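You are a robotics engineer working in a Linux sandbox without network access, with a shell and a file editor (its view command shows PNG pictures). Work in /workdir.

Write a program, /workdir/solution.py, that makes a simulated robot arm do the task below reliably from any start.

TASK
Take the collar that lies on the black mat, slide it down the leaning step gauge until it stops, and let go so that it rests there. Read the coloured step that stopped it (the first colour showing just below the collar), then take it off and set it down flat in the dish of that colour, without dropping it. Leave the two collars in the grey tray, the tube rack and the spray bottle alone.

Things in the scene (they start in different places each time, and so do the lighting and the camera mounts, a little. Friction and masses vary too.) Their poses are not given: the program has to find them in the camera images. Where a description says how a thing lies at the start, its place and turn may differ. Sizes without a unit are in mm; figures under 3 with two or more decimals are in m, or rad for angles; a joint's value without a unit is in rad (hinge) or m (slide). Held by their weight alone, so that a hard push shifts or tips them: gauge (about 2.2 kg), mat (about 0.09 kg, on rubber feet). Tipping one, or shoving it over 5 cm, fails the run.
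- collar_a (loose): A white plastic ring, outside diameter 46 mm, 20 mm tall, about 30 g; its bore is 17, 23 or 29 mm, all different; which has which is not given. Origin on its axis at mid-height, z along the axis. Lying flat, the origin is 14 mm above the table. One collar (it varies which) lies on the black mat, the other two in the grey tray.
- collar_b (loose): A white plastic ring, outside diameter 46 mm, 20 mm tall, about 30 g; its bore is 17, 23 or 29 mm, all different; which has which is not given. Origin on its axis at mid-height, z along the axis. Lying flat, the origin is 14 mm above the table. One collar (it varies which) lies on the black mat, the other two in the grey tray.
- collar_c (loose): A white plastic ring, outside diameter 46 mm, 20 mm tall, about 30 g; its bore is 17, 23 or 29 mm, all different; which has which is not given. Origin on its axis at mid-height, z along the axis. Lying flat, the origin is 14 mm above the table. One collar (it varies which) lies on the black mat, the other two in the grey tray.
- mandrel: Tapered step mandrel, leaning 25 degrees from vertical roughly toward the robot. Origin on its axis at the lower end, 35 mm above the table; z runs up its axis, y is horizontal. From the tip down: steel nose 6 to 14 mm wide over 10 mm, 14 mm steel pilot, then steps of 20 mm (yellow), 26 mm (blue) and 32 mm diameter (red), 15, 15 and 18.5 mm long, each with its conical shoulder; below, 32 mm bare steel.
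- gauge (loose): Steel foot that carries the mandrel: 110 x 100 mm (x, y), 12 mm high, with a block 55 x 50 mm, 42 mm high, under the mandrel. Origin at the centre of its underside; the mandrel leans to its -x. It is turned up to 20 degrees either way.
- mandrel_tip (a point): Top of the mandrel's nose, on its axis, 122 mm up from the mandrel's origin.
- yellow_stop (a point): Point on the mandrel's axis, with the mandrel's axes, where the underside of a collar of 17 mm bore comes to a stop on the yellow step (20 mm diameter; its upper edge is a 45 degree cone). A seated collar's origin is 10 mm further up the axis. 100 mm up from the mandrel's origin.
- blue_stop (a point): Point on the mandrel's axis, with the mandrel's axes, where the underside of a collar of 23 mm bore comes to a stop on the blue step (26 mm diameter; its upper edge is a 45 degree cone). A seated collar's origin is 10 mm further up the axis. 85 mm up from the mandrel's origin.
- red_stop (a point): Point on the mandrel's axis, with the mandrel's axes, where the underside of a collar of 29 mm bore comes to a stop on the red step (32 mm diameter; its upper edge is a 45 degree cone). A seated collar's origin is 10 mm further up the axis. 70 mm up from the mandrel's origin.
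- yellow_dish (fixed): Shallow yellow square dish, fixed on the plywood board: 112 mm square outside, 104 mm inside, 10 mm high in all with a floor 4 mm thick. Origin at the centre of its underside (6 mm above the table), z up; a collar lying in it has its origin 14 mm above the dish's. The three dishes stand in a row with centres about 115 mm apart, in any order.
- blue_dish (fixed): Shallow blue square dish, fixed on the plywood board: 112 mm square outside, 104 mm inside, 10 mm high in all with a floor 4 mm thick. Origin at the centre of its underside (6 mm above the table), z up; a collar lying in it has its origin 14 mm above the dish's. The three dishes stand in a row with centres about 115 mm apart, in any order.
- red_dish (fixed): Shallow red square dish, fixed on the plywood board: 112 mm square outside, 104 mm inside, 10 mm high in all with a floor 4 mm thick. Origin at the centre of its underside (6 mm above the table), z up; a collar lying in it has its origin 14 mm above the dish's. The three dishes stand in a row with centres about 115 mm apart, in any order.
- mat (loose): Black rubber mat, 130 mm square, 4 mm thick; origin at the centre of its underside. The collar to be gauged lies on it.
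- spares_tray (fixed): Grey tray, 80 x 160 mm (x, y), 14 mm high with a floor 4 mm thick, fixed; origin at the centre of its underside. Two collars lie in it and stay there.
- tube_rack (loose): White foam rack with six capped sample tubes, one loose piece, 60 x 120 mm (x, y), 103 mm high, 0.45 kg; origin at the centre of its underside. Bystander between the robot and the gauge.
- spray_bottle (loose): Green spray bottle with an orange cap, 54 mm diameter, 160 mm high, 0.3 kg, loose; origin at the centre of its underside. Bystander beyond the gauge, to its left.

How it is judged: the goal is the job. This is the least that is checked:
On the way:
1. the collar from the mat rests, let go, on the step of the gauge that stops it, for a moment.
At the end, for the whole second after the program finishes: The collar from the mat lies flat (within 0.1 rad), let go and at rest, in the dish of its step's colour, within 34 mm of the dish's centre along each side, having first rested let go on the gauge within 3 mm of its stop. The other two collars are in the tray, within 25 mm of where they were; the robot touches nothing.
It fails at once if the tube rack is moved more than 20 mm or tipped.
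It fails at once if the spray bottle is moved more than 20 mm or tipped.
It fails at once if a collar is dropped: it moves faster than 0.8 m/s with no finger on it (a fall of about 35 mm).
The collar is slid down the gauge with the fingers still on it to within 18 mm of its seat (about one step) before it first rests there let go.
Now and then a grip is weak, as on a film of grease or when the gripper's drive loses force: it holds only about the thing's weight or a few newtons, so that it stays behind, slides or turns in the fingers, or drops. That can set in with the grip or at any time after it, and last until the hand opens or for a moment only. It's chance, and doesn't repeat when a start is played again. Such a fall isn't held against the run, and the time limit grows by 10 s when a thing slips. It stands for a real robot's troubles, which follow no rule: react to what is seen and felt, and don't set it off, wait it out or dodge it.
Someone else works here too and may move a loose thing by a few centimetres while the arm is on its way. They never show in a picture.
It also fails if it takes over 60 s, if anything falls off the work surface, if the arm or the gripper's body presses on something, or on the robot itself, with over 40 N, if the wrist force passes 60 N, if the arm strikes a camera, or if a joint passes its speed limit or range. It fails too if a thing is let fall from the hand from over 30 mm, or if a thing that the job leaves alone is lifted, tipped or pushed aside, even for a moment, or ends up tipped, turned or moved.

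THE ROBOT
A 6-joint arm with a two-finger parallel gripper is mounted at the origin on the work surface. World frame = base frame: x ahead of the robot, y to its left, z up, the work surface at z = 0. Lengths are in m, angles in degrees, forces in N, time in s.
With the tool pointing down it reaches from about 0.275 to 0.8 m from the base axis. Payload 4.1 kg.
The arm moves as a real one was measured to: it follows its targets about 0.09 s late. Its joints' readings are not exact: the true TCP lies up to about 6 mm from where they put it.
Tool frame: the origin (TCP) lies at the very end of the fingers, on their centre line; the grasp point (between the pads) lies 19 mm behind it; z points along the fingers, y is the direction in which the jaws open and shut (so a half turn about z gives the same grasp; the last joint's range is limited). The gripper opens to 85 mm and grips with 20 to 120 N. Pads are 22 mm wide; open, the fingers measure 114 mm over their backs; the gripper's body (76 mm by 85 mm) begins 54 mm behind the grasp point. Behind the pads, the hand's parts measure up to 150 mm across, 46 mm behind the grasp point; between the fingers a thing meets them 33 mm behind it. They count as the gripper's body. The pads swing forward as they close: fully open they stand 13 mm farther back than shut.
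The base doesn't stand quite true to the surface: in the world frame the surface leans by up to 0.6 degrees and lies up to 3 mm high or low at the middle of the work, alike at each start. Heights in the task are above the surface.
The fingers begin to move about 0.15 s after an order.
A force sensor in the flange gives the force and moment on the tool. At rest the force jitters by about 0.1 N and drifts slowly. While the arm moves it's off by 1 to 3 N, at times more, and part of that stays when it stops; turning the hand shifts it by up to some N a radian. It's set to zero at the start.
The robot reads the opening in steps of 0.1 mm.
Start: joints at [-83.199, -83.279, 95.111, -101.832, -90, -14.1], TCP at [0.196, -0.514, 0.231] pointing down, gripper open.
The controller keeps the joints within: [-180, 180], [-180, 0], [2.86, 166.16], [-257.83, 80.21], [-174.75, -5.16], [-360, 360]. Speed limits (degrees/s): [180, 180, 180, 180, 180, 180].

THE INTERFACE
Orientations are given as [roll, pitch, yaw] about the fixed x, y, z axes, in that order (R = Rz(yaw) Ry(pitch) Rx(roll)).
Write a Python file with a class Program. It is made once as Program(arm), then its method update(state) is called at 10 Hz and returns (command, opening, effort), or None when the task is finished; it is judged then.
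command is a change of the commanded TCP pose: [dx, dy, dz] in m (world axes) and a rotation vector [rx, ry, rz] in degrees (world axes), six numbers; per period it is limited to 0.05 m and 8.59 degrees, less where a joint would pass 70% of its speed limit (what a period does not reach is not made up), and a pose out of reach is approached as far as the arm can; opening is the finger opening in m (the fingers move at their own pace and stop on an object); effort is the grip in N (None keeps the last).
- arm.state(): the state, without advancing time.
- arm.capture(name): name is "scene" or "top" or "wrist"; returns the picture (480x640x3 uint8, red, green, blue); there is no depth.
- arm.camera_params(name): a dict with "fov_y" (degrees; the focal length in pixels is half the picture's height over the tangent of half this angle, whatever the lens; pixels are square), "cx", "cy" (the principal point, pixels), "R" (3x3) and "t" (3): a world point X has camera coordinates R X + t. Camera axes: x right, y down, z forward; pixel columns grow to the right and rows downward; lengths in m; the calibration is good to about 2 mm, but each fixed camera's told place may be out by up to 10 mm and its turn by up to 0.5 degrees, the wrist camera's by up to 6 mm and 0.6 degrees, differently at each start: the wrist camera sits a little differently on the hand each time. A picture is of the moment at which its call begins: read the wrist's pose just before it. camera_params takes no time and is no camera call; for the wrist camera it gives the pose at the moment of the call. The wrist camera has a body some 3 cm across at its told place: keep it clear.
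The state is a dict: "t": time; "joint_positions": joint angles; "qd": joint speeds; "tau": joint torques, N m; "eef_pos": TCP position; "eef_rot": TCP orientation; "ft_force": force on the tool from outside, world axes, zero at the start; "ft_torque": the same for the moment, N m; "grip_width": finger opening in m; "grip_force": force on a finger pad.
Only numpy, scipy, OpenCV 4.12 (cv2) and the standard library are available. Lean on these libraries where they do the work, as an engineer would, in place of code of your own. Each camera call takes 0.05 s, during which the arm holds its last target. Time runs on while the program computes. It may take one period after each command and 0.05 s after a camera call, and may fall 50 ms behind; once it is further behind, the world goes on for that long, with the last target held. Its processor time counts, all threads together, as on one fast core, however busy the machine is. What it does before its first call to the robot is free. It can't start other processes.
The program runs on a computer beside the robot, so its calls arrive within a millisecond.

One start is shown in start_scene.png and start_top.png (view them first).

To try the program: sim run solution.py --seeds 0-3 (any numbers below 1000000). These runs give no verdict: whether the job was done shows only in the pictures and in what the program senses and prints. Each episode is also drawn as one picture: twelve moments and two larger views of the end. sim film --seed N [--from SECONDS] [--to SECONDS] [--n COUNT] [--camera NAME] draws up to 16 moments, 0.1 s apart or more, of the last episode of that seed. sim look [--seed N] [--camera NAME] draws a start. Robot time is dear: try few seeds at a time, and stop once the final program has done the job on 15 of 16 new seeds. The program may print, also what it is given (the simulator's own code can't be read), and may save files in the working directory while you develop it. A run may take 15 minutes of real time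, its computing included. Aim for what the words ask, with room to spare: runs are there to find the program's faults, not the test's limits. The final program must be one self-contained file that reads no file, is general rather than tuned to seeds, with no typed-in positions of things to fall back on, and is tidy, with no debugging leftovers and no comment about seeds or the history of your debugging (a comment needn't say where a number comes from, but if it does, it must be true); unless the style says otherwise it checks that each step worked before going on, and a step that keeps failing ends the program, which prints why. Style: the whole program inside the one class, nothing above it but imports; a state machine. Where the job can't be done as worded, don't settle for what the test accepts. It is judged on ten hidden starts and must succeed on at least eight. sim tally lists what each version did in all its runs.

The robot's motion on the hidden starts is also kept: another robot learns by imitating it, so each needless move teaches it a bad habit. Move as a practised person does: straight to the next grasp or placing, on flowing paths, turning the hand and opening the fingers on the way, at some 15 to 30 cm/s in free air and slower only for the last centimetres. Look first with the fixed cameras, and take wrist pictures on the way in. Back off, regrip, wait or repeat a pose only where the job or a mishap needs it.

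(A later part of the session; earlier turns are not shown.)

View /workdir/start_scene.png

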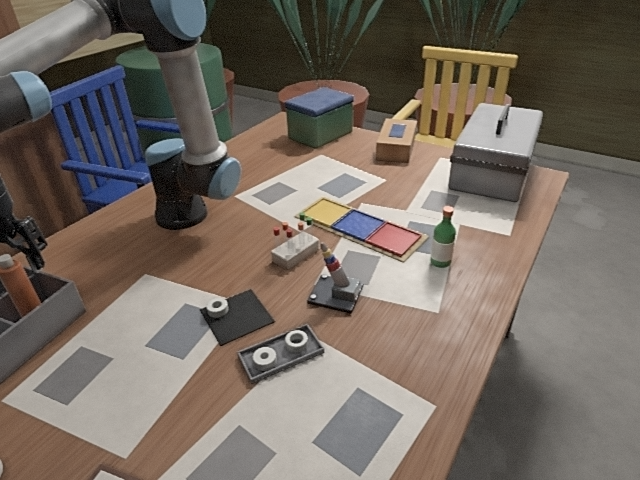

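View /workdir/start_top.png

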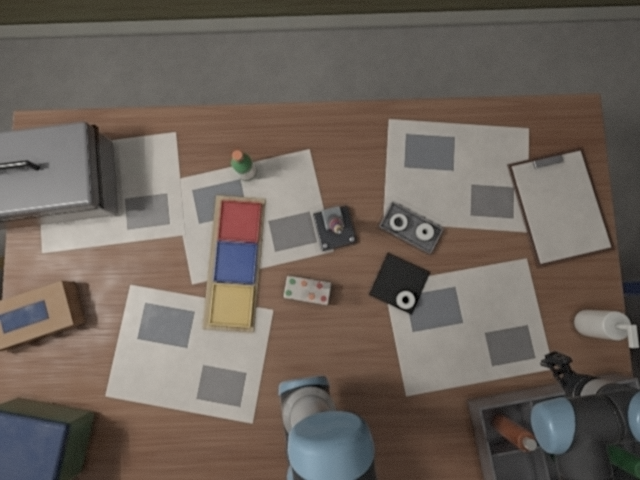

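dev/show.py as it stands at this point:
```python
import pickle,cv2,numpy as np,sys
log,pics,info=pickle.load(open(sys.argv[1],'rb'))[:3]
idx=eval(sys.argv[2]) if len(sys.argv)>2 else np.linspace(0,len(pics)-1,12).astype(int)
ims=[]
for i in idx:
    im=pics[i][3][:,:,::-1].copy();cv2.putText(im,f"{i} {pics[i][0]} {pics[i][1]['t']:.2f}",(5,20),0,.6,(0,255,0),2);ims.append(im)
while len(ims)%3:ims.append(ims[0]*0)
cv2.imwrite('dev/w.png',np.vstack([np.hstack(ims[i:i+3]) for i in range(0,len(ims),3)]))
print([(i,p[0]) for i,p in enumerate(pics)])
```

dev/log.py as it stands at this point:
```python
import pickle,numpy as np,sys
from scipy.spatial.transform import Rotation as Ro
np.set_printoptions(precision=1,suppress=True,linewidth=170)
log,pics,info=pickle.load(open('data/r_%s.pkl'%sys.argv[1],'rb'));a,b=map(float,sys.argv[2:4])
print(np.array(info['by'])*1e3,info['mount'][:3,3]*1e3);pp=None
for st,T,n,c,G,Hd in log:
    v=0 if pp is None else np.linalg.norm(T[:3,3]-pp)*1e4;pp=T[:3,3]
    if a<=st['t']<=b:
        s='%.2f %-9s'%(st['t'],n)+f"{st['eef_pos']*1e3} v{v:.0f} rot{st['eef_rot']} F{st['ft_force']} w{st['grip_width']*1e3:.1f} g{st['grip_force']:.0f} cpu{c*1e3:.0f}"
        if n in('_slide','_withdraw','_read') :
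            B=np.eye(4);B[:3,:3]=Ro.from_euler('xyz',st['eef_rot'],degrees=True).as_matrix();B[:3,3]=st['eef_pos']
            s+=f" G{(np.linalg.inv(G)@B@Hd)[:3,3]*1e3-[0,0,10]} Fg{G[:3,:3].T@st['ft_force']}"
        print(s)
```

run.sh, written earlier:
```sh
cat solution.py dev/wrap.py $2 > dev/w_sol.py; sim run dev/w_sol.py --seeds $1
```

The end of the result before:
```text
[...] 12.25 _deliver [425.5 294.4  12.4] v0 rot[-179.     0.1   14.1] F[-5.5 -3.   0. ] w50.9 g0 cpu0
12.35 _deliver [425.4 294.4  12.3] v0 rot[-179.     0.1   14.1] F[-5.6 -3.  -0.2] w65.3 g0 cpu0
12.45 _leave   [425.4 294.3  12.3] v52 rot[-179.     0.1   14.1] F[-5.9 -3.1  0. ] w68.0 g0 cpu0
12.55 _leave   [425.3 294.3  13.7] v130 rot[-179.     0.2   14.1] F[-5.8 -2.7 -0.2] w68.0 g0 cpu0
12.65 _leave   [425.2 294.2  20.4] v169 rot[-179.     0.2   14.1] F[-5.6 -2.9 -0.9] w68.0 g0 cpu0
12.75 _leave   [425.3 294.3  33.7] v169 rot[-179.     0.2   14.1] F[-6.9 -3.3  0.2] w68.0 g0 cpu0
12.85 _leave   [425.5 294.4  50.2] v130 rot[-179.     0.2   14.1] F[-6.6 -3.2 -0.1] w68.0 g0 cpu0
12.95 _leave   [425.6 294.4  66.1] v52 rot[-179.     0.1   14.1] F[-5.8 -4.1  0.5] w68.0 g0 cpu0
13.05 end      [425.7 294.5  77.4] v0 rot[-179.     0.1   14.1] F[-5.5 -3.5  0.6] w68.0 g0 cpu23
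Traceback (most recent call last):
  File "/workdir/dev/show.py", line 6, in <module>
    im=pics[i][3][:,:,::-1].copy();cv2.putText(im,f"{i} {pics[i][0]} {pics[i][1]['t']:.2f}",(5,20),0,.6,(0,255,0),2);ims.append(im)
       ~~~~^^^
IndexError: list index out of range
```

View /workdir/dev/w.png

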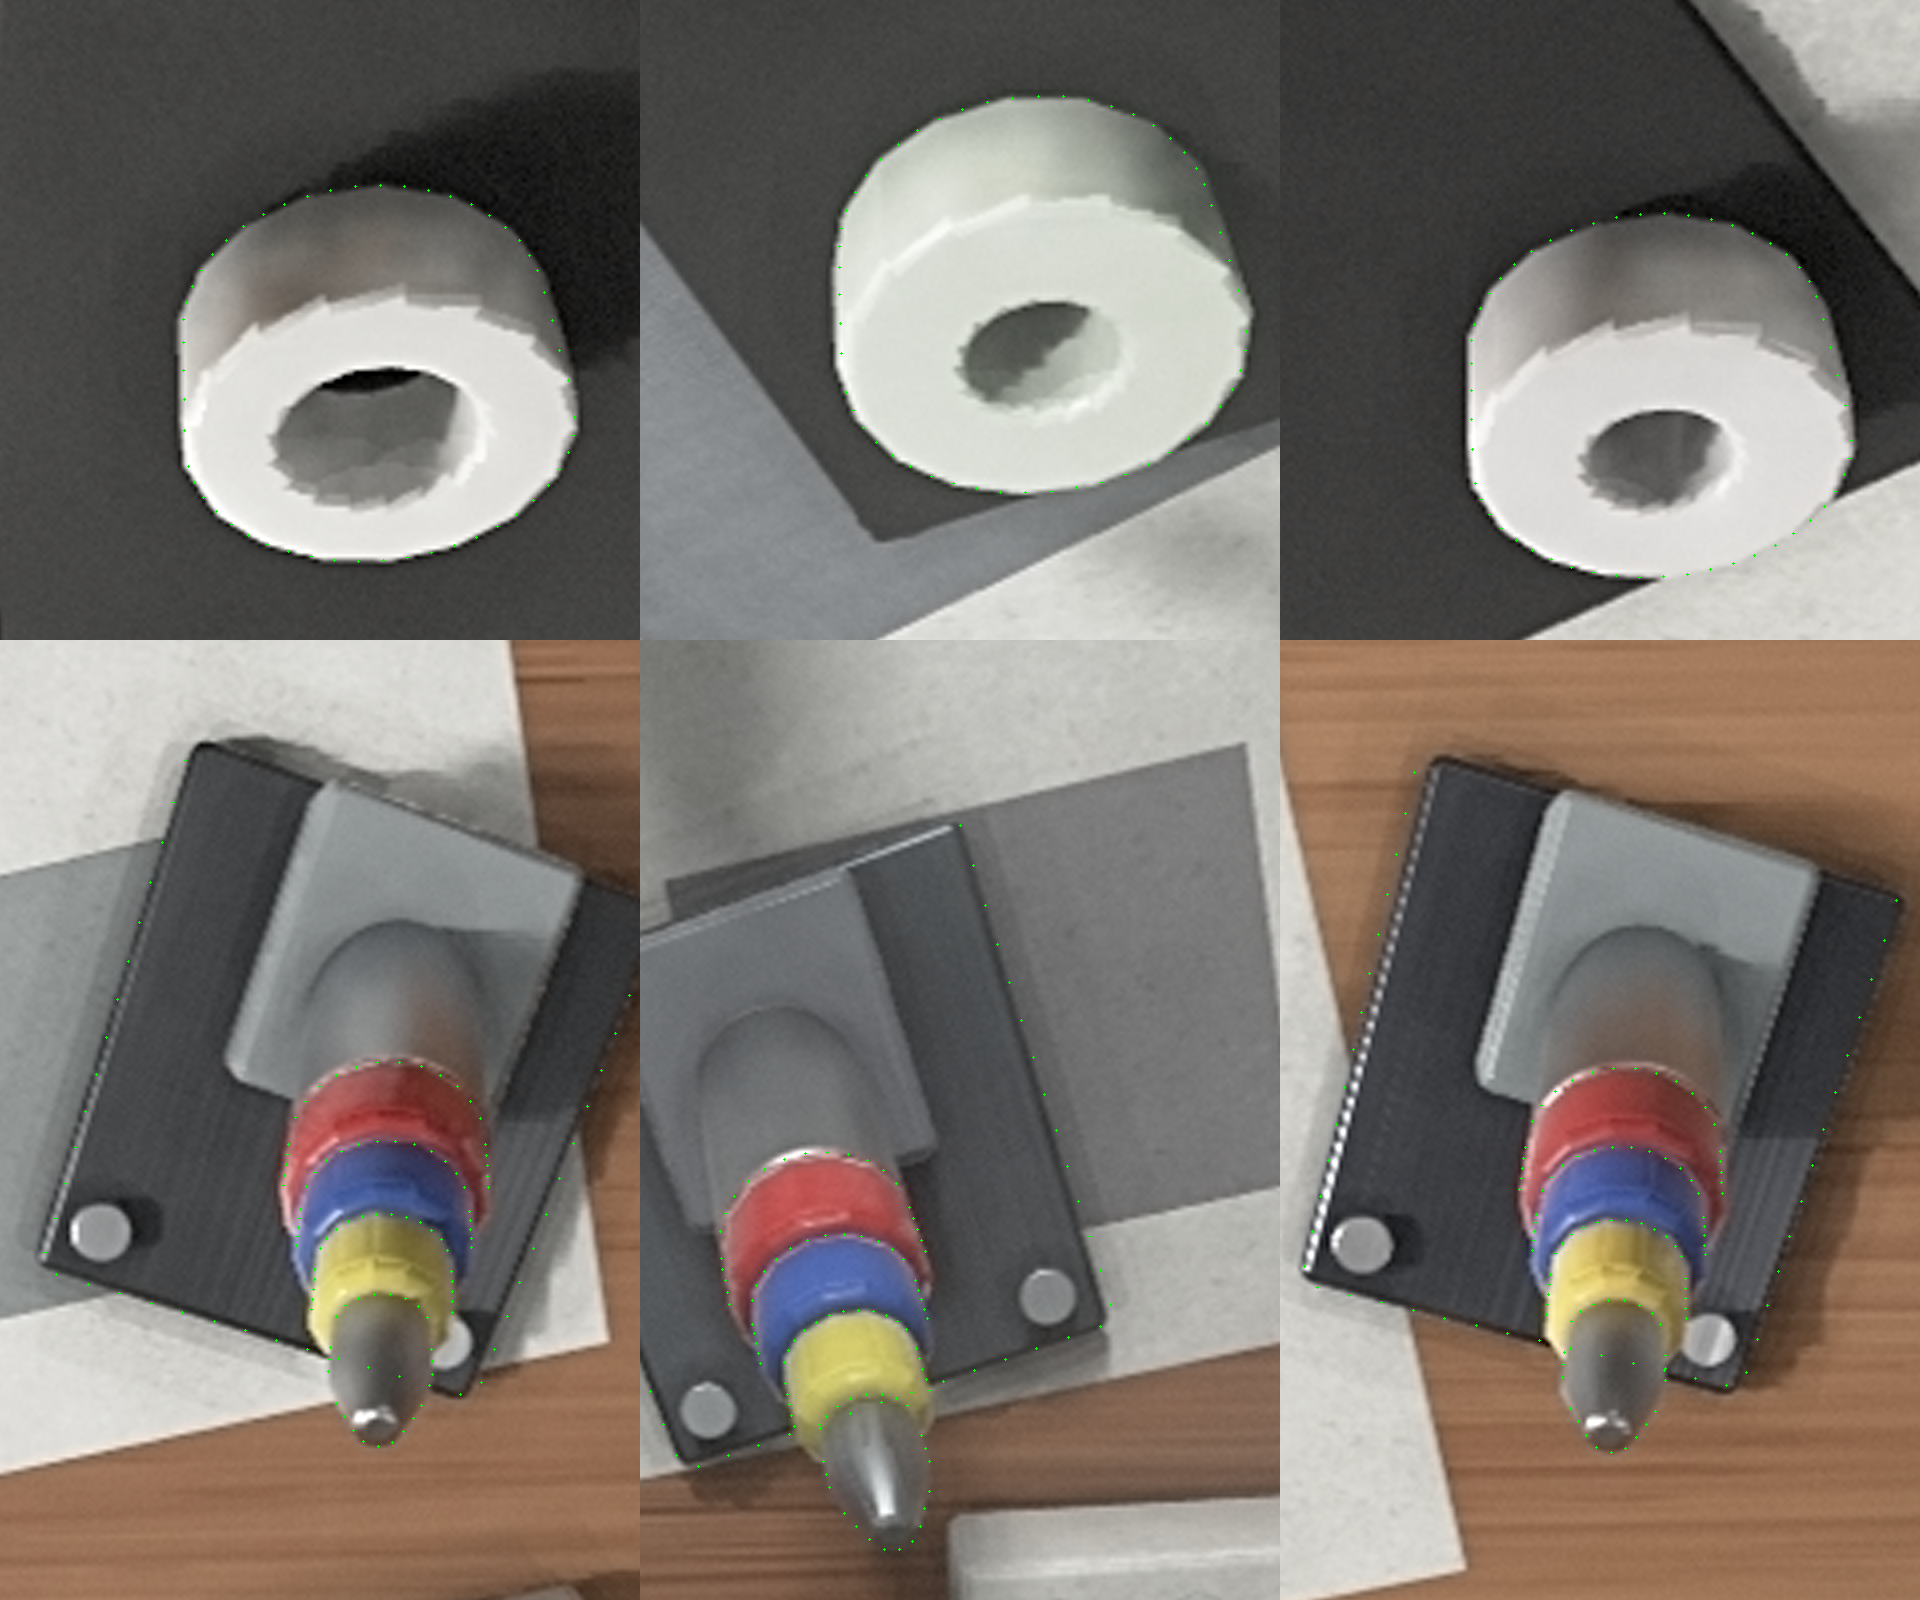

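```bash
cd /workdir; sh dev/run.sh 1-3;  python3 dev/show.py data/r_0435_5590.pkl "[8,9,12,13,14,15,16,19,23]"; cat > dev/sc.py <<'E'
import pickle,cv2,numpy as np,glob
o=[]
for f in sorted(glob.glob('data/r_*.pkl')):
    log,pics,info=pickle.load(open(f,'rb'))
    for tag,st,p,im in pics:
        if tag=='scene:_read':
            G=[l[4] for l in log if l[2]=='_read'][0];X=p['R']@(G@[0,0,-.045,1])[:3]+p['t'];f_=240/np.tan(np.radians(p['fov_y']/2))
            u,v=(X[:2]/X[2]*f_+[p['cx'],p['cy']]).round().astype(int)
            a=cv2.resize(im[v-25:v+25,u-25:u+25,::-1],None,fx=8,fy=8,interpolation=cv2.INTER_NEAREST);cv2.putText(a,f[7:16]+info['size'],(5,20),0,.7,(0,255,0),2);o.append(a)
while len(o)%4:o.append(o[0]*0)
cv2.imwrite('dev/a.png',np.vstack([np.hstack(o[i:i+4]) for i in range(0,len(o),4)]))
E
python3 dev/sc.py
```

View /workdir/dev/w.png

View /workdir/dev/a.png

```text
seed 1: ran (8.95 s)
  peaks (forces smoothed over 0.04 s; joint_speed as a share of its limit): {'wrist_N': 37.35, 'joint_speed': 0.27}
  printed:
    6.1 s: the collar did not stop on a step
    7.2 s: the collar sticks on the gauge
    key 0531_5557 max cpu 0.059 0.00_reach 2.20_grip 2.70_carry 5.70_slide 6.10_withdraw 7.25_search 7.65end
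seed 2: ran (14.7 s)
  peaks (forces smoothed over 0.04 s; joint_speed as a share of its limit): {'wrist_N': 14.66, 'joint_speed': 0.23}; upsets: ['gauge was moved 19 mm at 4.7 s']
  printed:
    colour below the collar: yellow; by height: yellow; by bore: yellow
    done: the collar lies in the yellow dish
    key 0101_5531 max cpu 0.056 0.00_reach 2.10_grip 2.60_carry 5.50_slide 6.90_read 8.05_grip 8.55_withdraw 9.05_deliver 12.75_leave 13.35end
seed 3: ran (14.3 s)
  peaks (forces smoothed over 0.04 s; joint_speed as a share of its limit): {'wrist_N': 13.7, 'joint_speed': 0.26}; upsets: ['gauge was moved 25 mm at 2.0 s']
  printed:
    colour below the collar: blue; by height: blue; by bore: blue
    done: the collar lies in the blue dish
    key 0554_5351 max cpu 0.057 0.00_reach 2.90_grip 3.40_carry 5.25_slide 6.85_read 8.00_grip 8.50_withdraw 9.20_deliver 12.35_leave 12.95end
seed 1 drawn, picture: /workdir/pics/film_19_1.png
seed 2 drawn, picture: /workdir/pics/film_19_2.png
seed 3 drawn, picture: /workdir/pics/film_19_3.png
3 run
[(0, 'top:_survey'), (1, 'scene:_survey'), (2, 'wrist:_reach'), (3, 'wrist:_reach'), (4, 'wrist:_reach'), (5, 'wrist:_reach'), (6, 'wrist:_reach'), (7, 'wrist:_reach'), (8, 'wrist:_reach'), (9, 'wrist:_carry'), (10, 'wrist:_carry'), (11, 'wrist:_carry'), (12, 'wrist:_carry'), (13, 'wrist:_carry'), (14, 'wrist:_carry'), (15, 'wrist:_slide'), (16, 'wrist:_read'), (17, 'scene:_read'), (18, 'wrist:_deliver'), (19, 'wrist:_deliver'), (20, 'wrist:_deliver'), (21, 'wrist:_deliver'), (22, 'wrist:_deliver'), (23, 'wrist:_leave')]
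```

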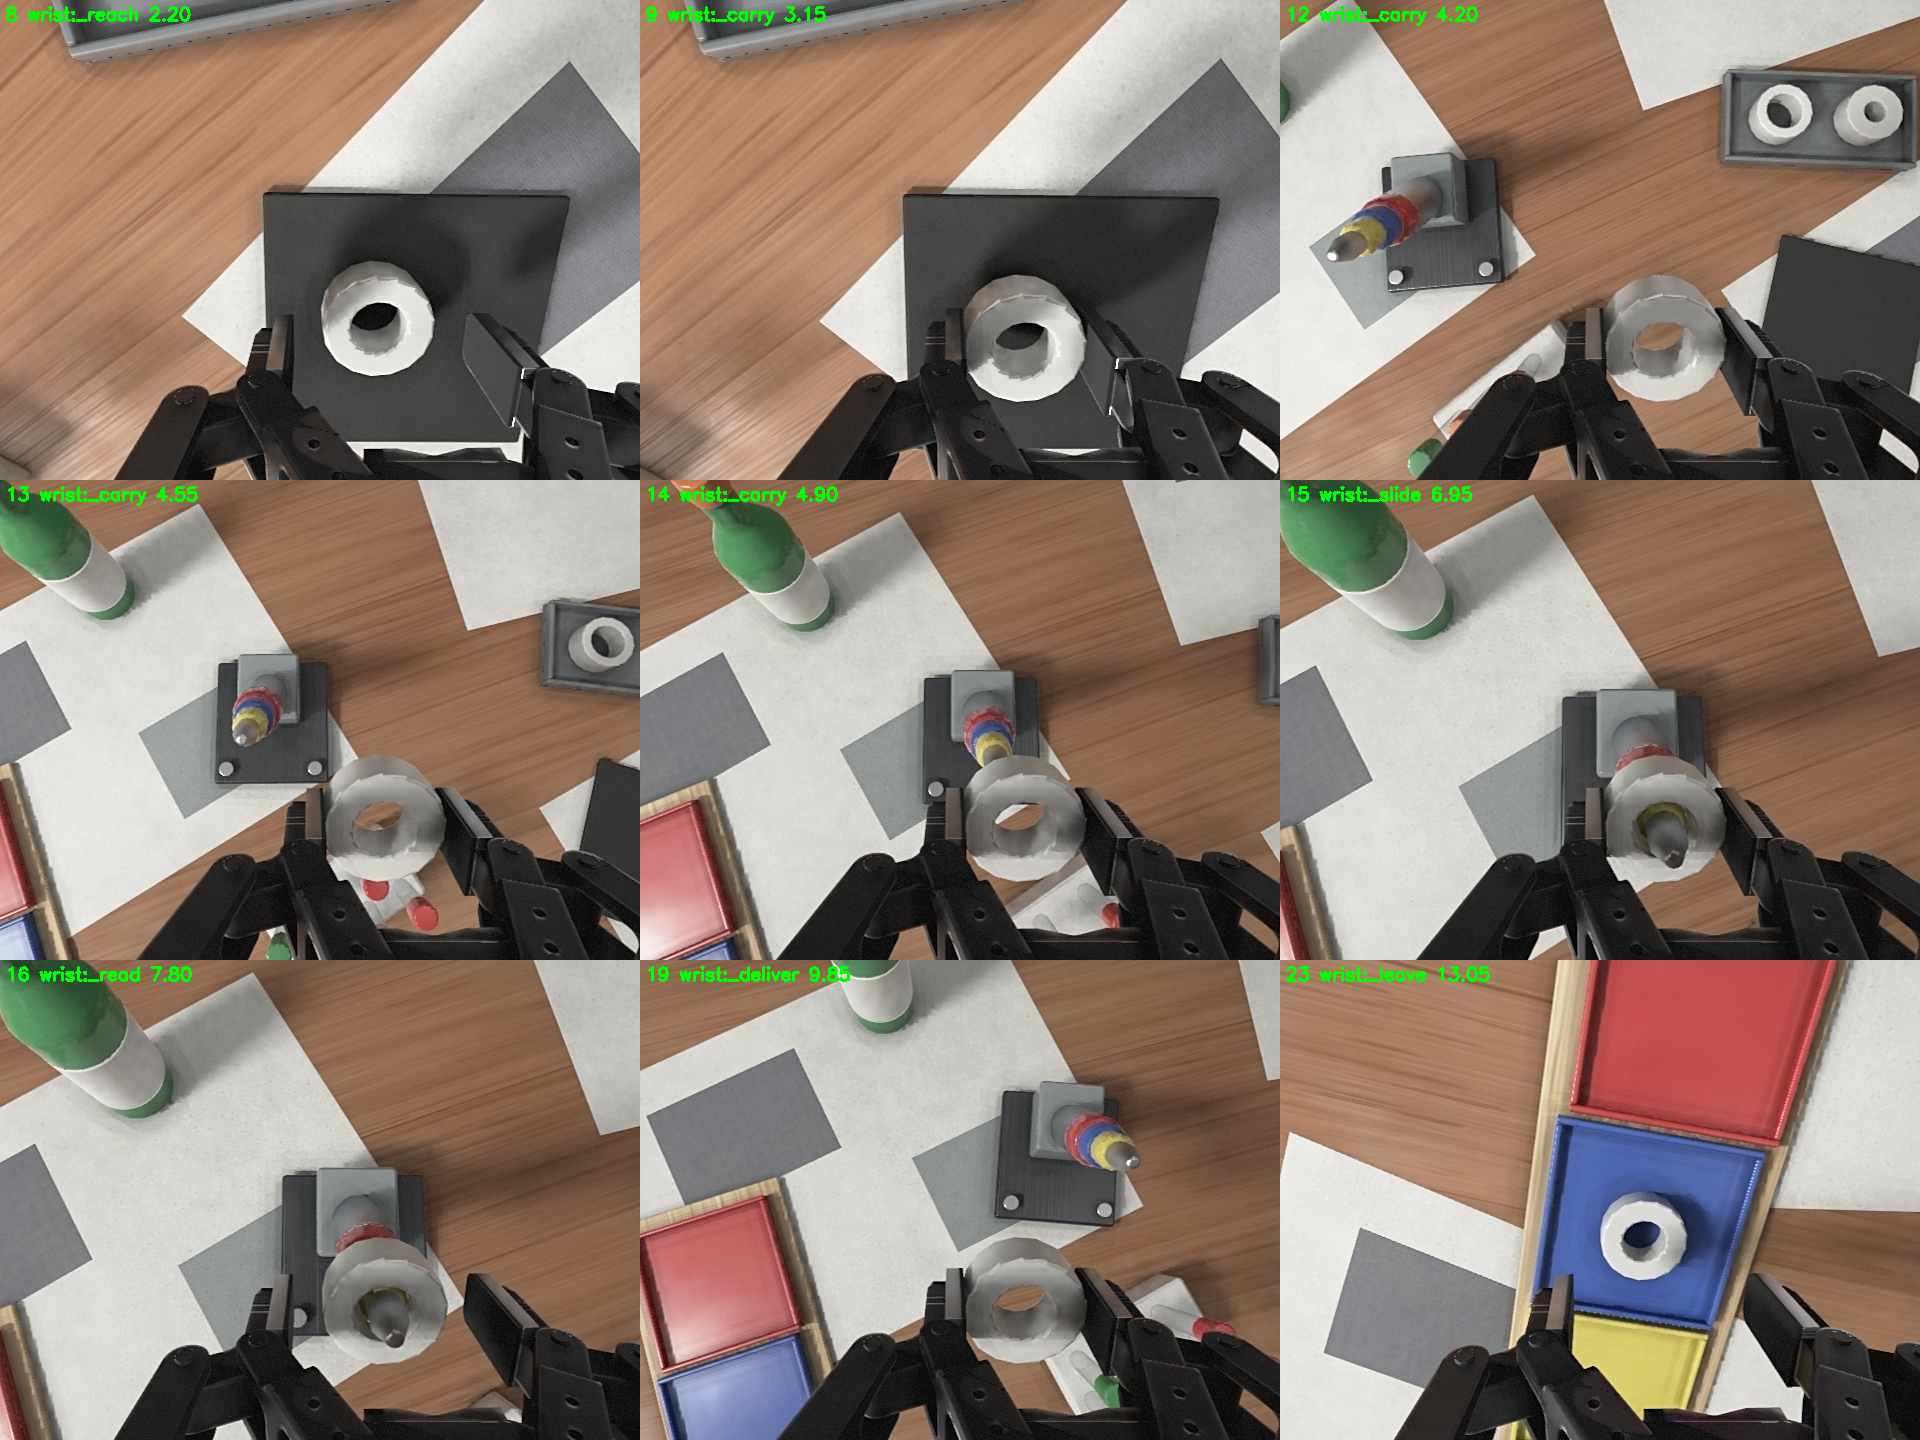

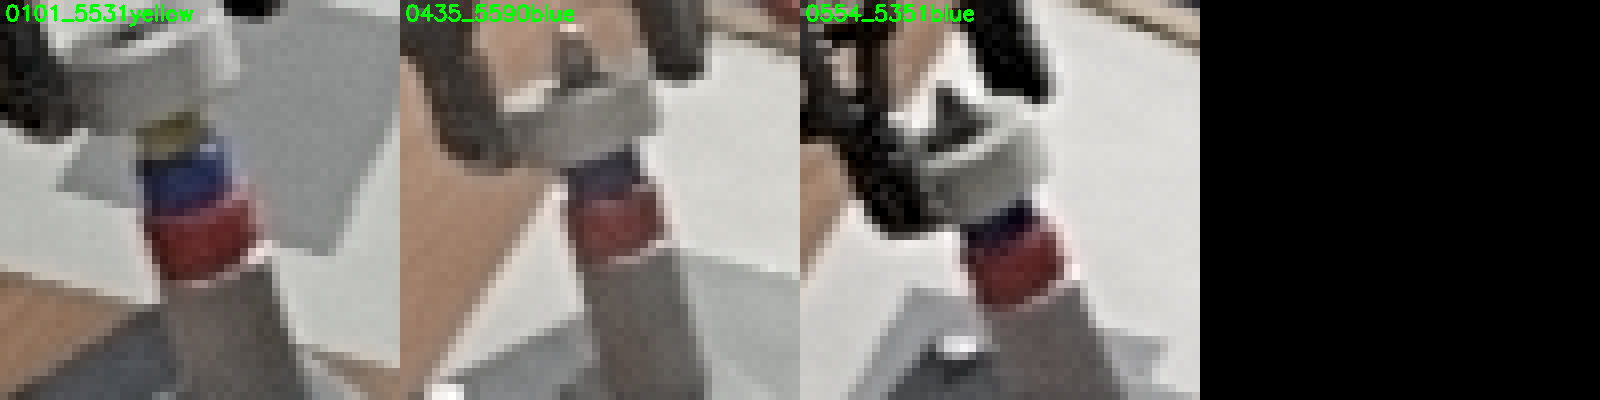

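```bash
cd /workdir; cat data/r_0531_5557.txt; python3 dev/log.py 0531_5557 5 8; grep gauge data/r_0101_5531.txt data/r_0554_5351.txt; python3 dev/log.py 0101_5531 4.4 7;python3 dev/log.py 0554_5351 5 7; python3 dev/show.py data/r_0531_5557.pkl "range(-6,0)"
```

View /workdir/dev/w.png

```text
0.00    collar True [1.0, 1.0] [ 357.  -351.2   13.1] ax [0. 0.] sd [0.9 1.7 2.7] 
0.00 STATE _reach
0.45    collar True [1.0, 1.0] [ 357.5 -351.2   13.4] ax [ 0.1 -0.1] sd [0.6 1.3 2. ] 
0.80    collar True [1.0, 1.0] [ 358.  -351.7   13.7] ax [ 0.1 -0.1] sd [0.3 0.8 1.6] 
1.15    collar True [0.96, 0.96] [ 358.8 -352.2   13.6] ax [ 0.2 -0.2] sd [0.2 0.5 1.2] 
1.50    collar True [0.95, 0.95] [ 359.5 -352.5   13.6] ax [ 0.5 -0.2] sd [0.3 0.3 0.8] 
1.85    collar True [0.91, 0.89] [ 359.7 -352.5   13.6] ax [ 0.9 -0.4] sd [0.3 0.2 0.6] 
2.20 STATE _grip
2.70 STATE _carry
2.90    held True [0.78, 0.78] [-0.3 -0.  -6.1] ax [ 1.2 -0.4] sd [0.3 0.1 0.5] 
3.25    held True [0.8, 0.82] [-0.4 -0.  -5.8] ax [ 1.4 -0.6] sd [0.3 0.1 0.4] 
3.60    held True [0.66, 0.62] [-0.5 -0.1 -5.8] ax [ 1.4 -0.7] sd [0.2 0.1 0.3] 
3.95    held True [0.71, 0.63] [-0.4 -0.1 -5.6] ax [ 1.5 -0.9] sd [0.2 0.1 0.3] 
4.30    held True [0.71, 0.58] [-0.3  0.1 -5.3] ax [ 1.7 -1.2] sd [0.2 0.1 0.3] 
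4.65    held True [0.72, 0.74] [-0.5  0.2 -5.4] ax [ 1.8 -1.1] sd [0.2 0.1 0.3] 
4.65    gauge True [0.85, 0.87] [516.2  80.9 144.5] ax [-23.5  -7.7] sd [0.6 0.5 1.5] yaw 18.8
5.00    held True [0.75, 0.7] [-0.5  0.3 -5.3] ax [ 2.1 -1.1] sd [0.2 0.1 0.3] 
5.00    gauge True [0.71, 0.74] [516.9  81.  144.3] ax [-23.4  -7.7] sd [0.4 0.2 1.1] yaw 18.9
5.35    held True [0.67, 0.67] [-0.6  0.3 -5.3] ax [ 2.1 -1. ] sd [0.2 0.1 0.3] 
5.35    gauge True [0.53] [523.3  86.1 147.1] ax [-24.1  -5.8] sd [0.5 0.3 2.3] yaw 13.8
5.70 STATE _slide
6.10    held True [0.71, 0.67] [-0.6  0.3 -5.2] ax [ 2.2 -0.8] sd [0.2 0.1 0.3] 
6.10 STATE _withdraw
7.25 STATE _search
7.65 STATE end
[[722.6 135.8 160.   35. ]
 [415.   51.  103.   30. ]
 [445.   47.  103.   30. ]
 [447.4 -22.8 103.   30. ]] [-2.1 -3.7 -4.4]
5.00 _carry   [493.8  61.4 181.2] v104 rot[-179.   -26.6   18.2] F[-1.3  3.9  1.9] w44.2 g36 cpu25
5.15 _carry   [501.6  74.5 174.5] v73 rot[-179.1  -26.7   18.6] F[-0.6  4.2  2.4] w44.2 g36 cpu1
5.25 _carry   [506.   78.2 168.2] v71 rot[-179.1  -26.8   18.7] F[-0.7  5.3  0.2] w44.2 g36 cpu0
5.35 _carry   [509.4  79.3 161.6] v78 rot[-179.1  -26.8   18.8] F[-0.8  3.5  1.3] w44.2 g36 cpu22
5.50 _carry   [511.8  80.3 158.4] v76 rot[-179.   -26.8   18.1] F[-0.6  3.3  0.1] w44.2 g36 cpu1
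5.60 _carry   [514.   82.1 161.8] v44 rot[-179.   -26.9   16.2] F[-1.7  4.9  1.8] w44.2 g36 cpu0
5.70 _slide   [517.3  84.  158. ] v50 rot[-179.   -27.    15.1] F[-0.8  4.   0.7] w44.2 g36 cpu0 G[-1.9 -1.   7.9] Fg[0.4 4.1 0.6]
5.80 _slide   [519.9  85.1 154.1] v50 rot[-179.   -27.    14.5] F[-0.3  4.   1.2] w44.2 g36 cpu0 G[-1.1 -0.5  3.1] Fg[1.1 4.  0.8]
5.90 _slide   [522.2  85.7 150.1] v1 rot[-179.   -27.    14.5] F[-15.7   3.8  25. ] w44.3 g38 cpu0 G[-0.6 -0.5 -1.5] Fg[-2.5  7.5 28.7]
6.00 _slide   [524.8  85.9 149.1] v1 rot[-179.2  -27.3   14.5] F[-13.7   2.8  34.4] w44.3 g38 cpu0 G[ 1.3 -0.9 -3.5] Fg[ 3.   6.  36.5]
6.10 _withdraw[525.1  86.  148.9] v25 rot[-179.2  -27.4   14.5] F[-15.5   2.4  36.2] w44.3 g39 cpu10 G[ 1.4 -1.  -3.8] Fg[ 2.1  6.1 38.9]
6.25 _withdraw[524.7  85.9 149.3] v5 rot[-179.2  -27.3   14.5] F[-6.2  2.8 24. ] w44.3 g37 cpu0 G[ 1.2 -1.  -3.3] Fg[ 5.3  4.2 24.1]
6.35 _withdraw[523.6  85.8 149.5] v5 rot[-179.1  -27.2   14.5] F[-5.7  2.7 14.9] w44.3 g37 cpu0 G[ 0.4 -0.8 -2.7] Fg[ 1.8  4.  15.5]
6.45 _withdraw[523.6  85.8 149.1] v5 rot[-179.1  -27.2   14.5] F[-8.3  3.  18.4] w44.3 g37 cpu0 G[ 0.3 -0.8 -3. ] Fg[ 1.1  4.9 19.8]
6.55 _withdraw[523.9  85.9 148.8] v5 rot[-179.1  -27.2   14.5] F[-10.9   3.3  22.2] w44.3 g37 cpu1 G[ 0.4 -0.8 -3.4] Fg[ 0.4  5.8 24.2]
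6.65 _withdraw[524.2  85.9 148.6] v5 rot[-179.1  -27.2   14.5] F[-11.3   2.9  24.8] w44.3 g38 cpu0 G[ 0.5 -0.8 -3.7] Fg[ 1.1  5.5 26.8]
6.75 _withdraw[523.5  85.8 146.6] v6 rot[-179.   -27.    14.4] F[-3.8  0.8  0.6] w44.2 g36 cpu0 G[-0.9 -0.7 -5.2] Fg[-2.9  1.7  2. ]
6.85 _withdraw[523.5  85.8 145.7] v5 rot[-179.   -26.9   14.4] F[-3.8  1.1  2.5] w44.2 g36 cpu0 G[-1.3 -0.8 -6. ] Fg[-2.   1.9  3.7]
6.95 _withdraw[523.7  85.6 145.2] v5 rot[-179.   -26.9   14.4] F[-3.7  1.1  2.7] w44.2 g36 cpu0 G[-1.4 -1.  -6.5] Fg[-1.9  1.9  3.8]
7.05 _withdraw[523.8  85.5 144.7] v5 rot[-179.   -26.9   14.4] F[-3.2  0.5  2.4] w44.2 g36 cpu0 G[-1.5 -1.1 -7.1] Fg[-1.7  1.3  3.4]
7.15 _withdraw[523.9  85.4 144.2] v5 rot[-179.   -26.9   14.4] F[-3.8  0.8  2.9] w44.2 g36 cpu1 G[-1.7 -1.2 -7.6] Fg[-2.   1.7  4.1]
7.25 _search  [524.   85.3 143.7] v0 rot[-179.   -26.9   14.4] F[-4.3  0.6  2.7] w44.2 g36 cpu0
7.35 _search  [524.1  85.2 143.3] v0 rot[-179.   -26.9   14.4] F[-4.5  0.3  2.8] w44.2 g36 cpu0
7.45 _search  [524.2  85.4 143.3] v0 rot[-179.   -26.9   14.4] F[-0.5  4.2  1.7] w50.2 g0 cpu0
7.55 _search  [524.2  85.5 143.4] v0 rot[-179.   -27.    14.4] F[-0.8  4.2  1.4] w64.6 g0 cpu0
7.65 end      [524.2  85.5 143.4] v0 rot[-179.   -27.    14.4] F[-0.7  4.2  1.4] w68.0 g0 cpu0
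data/r_0101_5531.txt:4.20    gauge True [0.79, 0.8] [594.3 -77.3 140.9] ax [-23.7   6.7] sd [0.6 0.7 1.5] yaw -15.2
data/r_0101_5531.txt:4.55    gauge True [0.76, 0.78] [594.6 -78.8 142.1] ax [-23.7   6.8] sd [0.4 0.3 1. ] yaw -15.5
data/r_0101_5531.txt:4.90    gauge True [0.76] [611.7 -88.7 142.8] ax [-23.7   6.6] sd [0.4 0.4 1.8] yaw -15.5
data/r_0101_5531.txt:5.25    gauge True [0.62, 0.64] [611.6 -89.  142.9] ax [-23.7   6.6] sd [0.3 0.3 1.4] yaw -15.6
data/r_0554_5351.txt:4.30    gauge True [0.8, 0.79] [567.2  26.6 142.5] ax [-24.4  -1.7] sd [0.4 0.7 1.2] yaw 4.3
data/r_0554_5351.txt:4.65    gauge True [0.79, 0.78] [567.6  25.  144. ] ax [-24.4  -1.7] sd [0.3 0.2 0.8] yaw 4.2
data/r_0554_5351.txt:5.00    gauge True [0.55, 0.54] [567.7  24.7 144.1] ax [-24.5  -1.7] sd [0.3 0.3 0.8] yaw 4.2
[[750.7 123.7 160.   35. ]
 [448.5  37.5 103.   30. ]
 [428.  -30.  103.   30. ]] [-4.2  1.2 -3.1]
4.45 _carry   [ 527.3 -149.5  186.1] v291 rot[-178.8  -25.8  -16.1] F[-0.5  1.9 -0.1] w44.6 g36 cpu0
4.55 _carry   [ 543.2 -123.9  184.9] v219 rot[-179.   -26.1  -15.3] F[-0.5  1.2 -0. ] w44.6 g36 cpu22
4.70 _carry   [560.1 -99.6 181.9] v149 rot[-179.1  -26.1  -15.1] F[-0.8 -0.9  1.2] w44.6 g36 cpu0
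4.80 _carry   [571.7 -86.1 177.9] v90 rot[-179.1  -26.2  -15.2] F[0.4 1.7 0.1] w44.6 g36 cpu0
4.90 _carry   [580.4 -78.  171.7] v98 rot[-179.2  -26.2  -15.2] F[-0.1  1.1  0.1] w44.6 g36 cpu23
5.05 _carry   [587.2 -76.9 166. ] v49 rot[-179.1  -26.1  -15.3] F[-1.7  1.4 -0.5] w44.6 g36 cpu0
5.15 _carry   [593.8 -80.8 166.6] v82 rot[-179.   -26.1  -15.3] F[-0.6  0.2  0. ] w44.6 g36 cpu0
5.25 _carry   [598.7 -83.5 165.3] v75 rot[-178.9  -26.1  -15.4] F[-0.4  1.1  1. ] w44.6 g36 cpu26
5.40 _carry   [603.6 -85.6 159.1] v41 rot[-178.9  -26.   -15.4] F[-1.1  1.7  1.1] w44.6 g36 cpu0
5.50 _slide   [606.6 -86.8 154. ] v50 rot[-178.9  -26.   -15.5] F[-1.2  0.7  0. ] w44.6 g36 cpu0 G[-1.1  0.5  7.8] Fg[-1.2  0.4  0.6]
5.60 _slide   [608.9 -87.7 150. ] v50 rot[-178.9  -26.   -15.5] F[-0.5  1.5  0.5] w44.6 g36 cpu0 G[-0.6  0.3  3.2] Fg[-0.6  1.3  0.8]
5.70 _slide   [610.9 -88.3 145.6] v50 rot[-178.9  -26.   -15.5] F[0.1 0.7 0.9] w44.6 g36 cpu0 G[-0.6  0.2 -1.7] Fg[0.3 0.7 0.9]
5.80 _slide   [612.9 -88.9 141. ] v41 rot[-178.9  -26.   -15.5] F[-0.3  0.8  0.6] w44.6 g36 cpu0 G[-0.6  0.2 -6.7] Fg[-0.2  0.7  0.8]
5.90 _slide   [614.8 -89.4 136.7] v24 rot[-178.9  -26.   -15.5] F[-0.6  1.   0.5] w44.6 g36 cpu0 G[ -0.6   0.2 -11.5] Fg[-0.6  0.8  0.8]
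6.00 _slide   [616.3 -89.8 133.3] v15 rot[-178.9  -26.   -15.5] F[-0.4  1.   0.1] w44.6 g36 cpu0 G[ -0.6   0.2 -15.1] Fg[-0.5  0.9  0.4]
6.10 _slide   [617.2 -90.1 131.2] v9 rot[-178.9  -26.   -15.5] F[-0.3  1.5  0.1] w44.6 g36 cpu0 G[ -0.6   0.2 -17.5] Fg[-0.6  1.3  0.3]
6.20 _slide   [617.8 -90.3 129.9] v8 rot[-178.9  -26.   -15.5] F[0.3 1.2 0.1] w44.6 g36 cpu0 G[ -0.6   0.2 -18.9] Fg[0.  1.3 0.2]
6.30 _slide   [618.2 -90.4 129.1] v8 rot[-178.9  -26.   -15.5] F[ 0.6  0.5 -0. ] w44.6 g36 cpu0 G[ -0.6   0.2 -19.8] Fg[ 0.4  0.6 -0.2]
6.40 _slide   [618.5 -90.5 128.4] v8 rot[-178.9  -26.   -15.5] F[-0.3  0.4  0.2] w44.6 g36 cpu0 G[ -0.6   0.2 -20.6] Fg[-0.3  0.3  0.3]
6.50 _slide   [618.8 -90.5 127.7] v8 rot[-178.9  -26.   -15.5] F[-0.6  0.3 -0.2] w44.6 g36 cpu0 G[ -0.6   0.2 -21.4] Fg[-0.7  0.2  0.1]
6.60 _slide   [619.1 -90.7 127. ] v8 rot[-178.9  -26.   -15.5] F[-1.7 -0.1  1. ] w44.7 g36 cpu0 G[ -0.5   0.2 -22.2] Fg[-1.1 -0.6  1.6]
6.70 _slide   [619.5 -91.  126.4] v0 rot[-178.9  -26.   -15.5] F[-5.  -0.3  5.4] w44.7 g36 cpu0 G[ -0.4   0.  -22.8] Fg[-2.  -1.6  6.8]
6.80 _slide   [619.8 -91.1 126.2] v0 rot[-178.9  -26.1  -15.5] F[-6.   0.5  7.7] w44.7 g36 cpu0 G[ -0.2  -0.1 -23.2] Fg[-2.2 -1.1  9.5]
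6.90 _read    [619.8 -91.1 126.2] v0 rot[-178.9  -26.1  -15.5] F[-6.4  0.7  7.9] w44.7 g36 cpu10 G[ -0.1  -0.1 -23.1] Fg[-2.5 -1.1  9.9]
[[775.4 112.4 160.   35. ]
 [427.   64.  103.   30. ]
 [398.   56.  103.   30. ]] [-0.4  0.3 -4.3]
5.00 _carry   [556.5  22.8 168.8] v69 rot[179.9 -26.2   4.3] F[-1.4 -0.  -1.9] w45.0 g36 cpu25
5.15 _carry   [560.1  24.2 161.6] v58 rot[179.9 -26.2   4.3] F[-1.2 -0.2 -0.7] w45.0 g36 cpu1
5.25 _slide   [562.6  24.5 156.1] v50 rot[179.9 -26.3   4.3] F[-1.3 -0.3 -1. ] w45.0 g36 cpu0 G[-0.1 -0.1  8.7] Fg[-1.6 -0.2 -0.3]
5.35 _slide   [565.   24.7 151. ] v50 rot[179.9 -26.3   4.3] F[-0.8 -0.1 -1.1] w45.0 g36 cpu0 G[-0.1 -0.1  3.1] Fg[-1.1  0.  -0.7]
5.45 _slide   [567.1  24.9 146.4] v50 rot[179.9 -26.3   4.3] F[-0.7 -0.4 -0.4] w45.0 g36 cpu0 G[-0.  -0.1 -2. ] Fg[-0.8 -0.3 -0. ]
5.55 _slide   [569.2  25.  141.8] v50 rot[179.9 -26.3   4.3] F[-0.6 -0.4 -1.4] w45.0 g36 cpu0 G[-0.  -0.1 -7. ] Fg[-1.2 -0.4 -1. ]
5.65 _slide   [571.3  25.1 137.3] v50 rot[179.9 -26.3   4.3] F[-0.7  0.  -0.8] w45.0 g36 cpu0 G[ -0.   -0.1 -12. ] Fg[-0.9  0.1 -0.4]
5.75 _slide   [573.3  25.3 132.7] v50 rot[179.9 -26.3   4.3] F[-0.7  0.  -0.3] w45.0 g36 cpu0 G[ -0.   -0.1 -17. ] Fg[-0.8  0.1  0.1]
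5.85 _slide   [575.4  25.4 128.2] v40 rot[179.9 -26.3   4.3] F[-1.4 -0.2 -1.1] w45.0 g36 cpu0 G[ -0.1  -0.1 -22. ] Fg[-1.7 -0.1 -0.5]
5.95 _slide   [577.3  25.6 123.9] v24 rot[179.9 -26.3   4.3] F[-1.  -0.2 -1.2] w45.0 g36 cpu0 G[ -0.1  -0.1 -26.7] Fg[-1.4 -0.1 -0.7]
6.05 _slide   [578.8  25.7 120.6] v14 rot[179.9 -26.3   4.3] F[-1.6  0.2 -0.6] w45.0 g36 cpu0 G[ -0.1  -0.1 -30.3] Fg[-1.7  0.3  0.1]
6.15 _slide   [579.8  25.7 118.5] v9 rot[179.9 -26.3   4.3] F[-1.5  0.4 -0.9] w45.0 g36 cpu0 G[ -0.1  -0.1 -32.6] Fg[-1.7  0.5 -0.3]
6.25 _slide   [580.3  25.8 117.3] v8 rot[179.9 -26.3   4.3] F[-1.6 -0.1 -0.3] w45.0 g36 cpu0 G[ -0.1  -0.1 -34. ] Fg[-1.6  0.   0.4]
6.35 _slide   [580.7  25.8 116.5] v8 rot[179.9 -26.3   4.3] F[-1.2  0.5 -0.9] w45.0 g36 cpu0 G[ -0.1  -0.1 -34.9] Fg[-1.4  0.6 -0.3]
6.45 _slide   [581.1  25.8 115.7] v8 rot[179.9 -26.3   4.3] F[-1.4 -0.2 -0.1] w45.0 g36 cpu0 G[ -0.   -0.1 -35.7] Fg[-1.3 -0.1  0.5]
6.55 _slide   [581.5  25.7 115.2] v8 rot[179.9 -26.3   4.3] F[-2.7 -1.2  2.6] w45.0 g36 cpu0 G[  0.1  -0.2 -36.3] Fg[-1.5 -1.   3.6]
6.65 _slide   [582.   25.6 114.9] v0 rot[179.9 -26.3   4.3] F[-7.8 -0.7 10.4] w45.0 g37 cpu0 G[  0.4  -0.3 -36.9] Fg[-2.8 -0.2 12.7]
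6.75 _slide   [582.5  25.7 114.8] v0 rot[179.9 -26.4   4.3] F[-7.4 -0.3 12. ] w45.0 g37 cpu1 G[  0.8  -0.3 -37.1] Fg[-1.7  0.3 14. ]
6.85 _read    [582.5  25.7 114.8] v0 rot[179.9 -26.4   4.3] F[-7.9 -0.5 11.9] w45.0 g37 cpu13 G[  0.8  -0.3 -37.2] Fg[-2.2  0.  14.1]
7.00 _read    [582.5  25.7 114.8] v0 rot[179.9 -26.4   4.3] F[-7.5 -0.5 12. ] w45.0 g37 cpu0 G[  0.8  -0.3 -37.2] Fg[-1.9  0.  14. ]
[(0, 'top:_survey'), (1, 'scene:_survey'), (2, 'wrist:_reach'), (3, 'wrist:_reach'), (4, 'wrist:_reach'), (5, 'wrist:_reach'), (6, 'wrist:_reach'), (7, 'wrist:_reach'), (8, 'wrist:_carry'), (9, 'wrist:_carry'), (10, 'wrist:_carry'), (11, 'wrist:_carry'), (12, 'wrist:_carry'), (13, 'wrist:_carry'), (14, 'wrist:_carry'), (15, 'wrist:_carry'), (16, 'wrist:_slide')]
```

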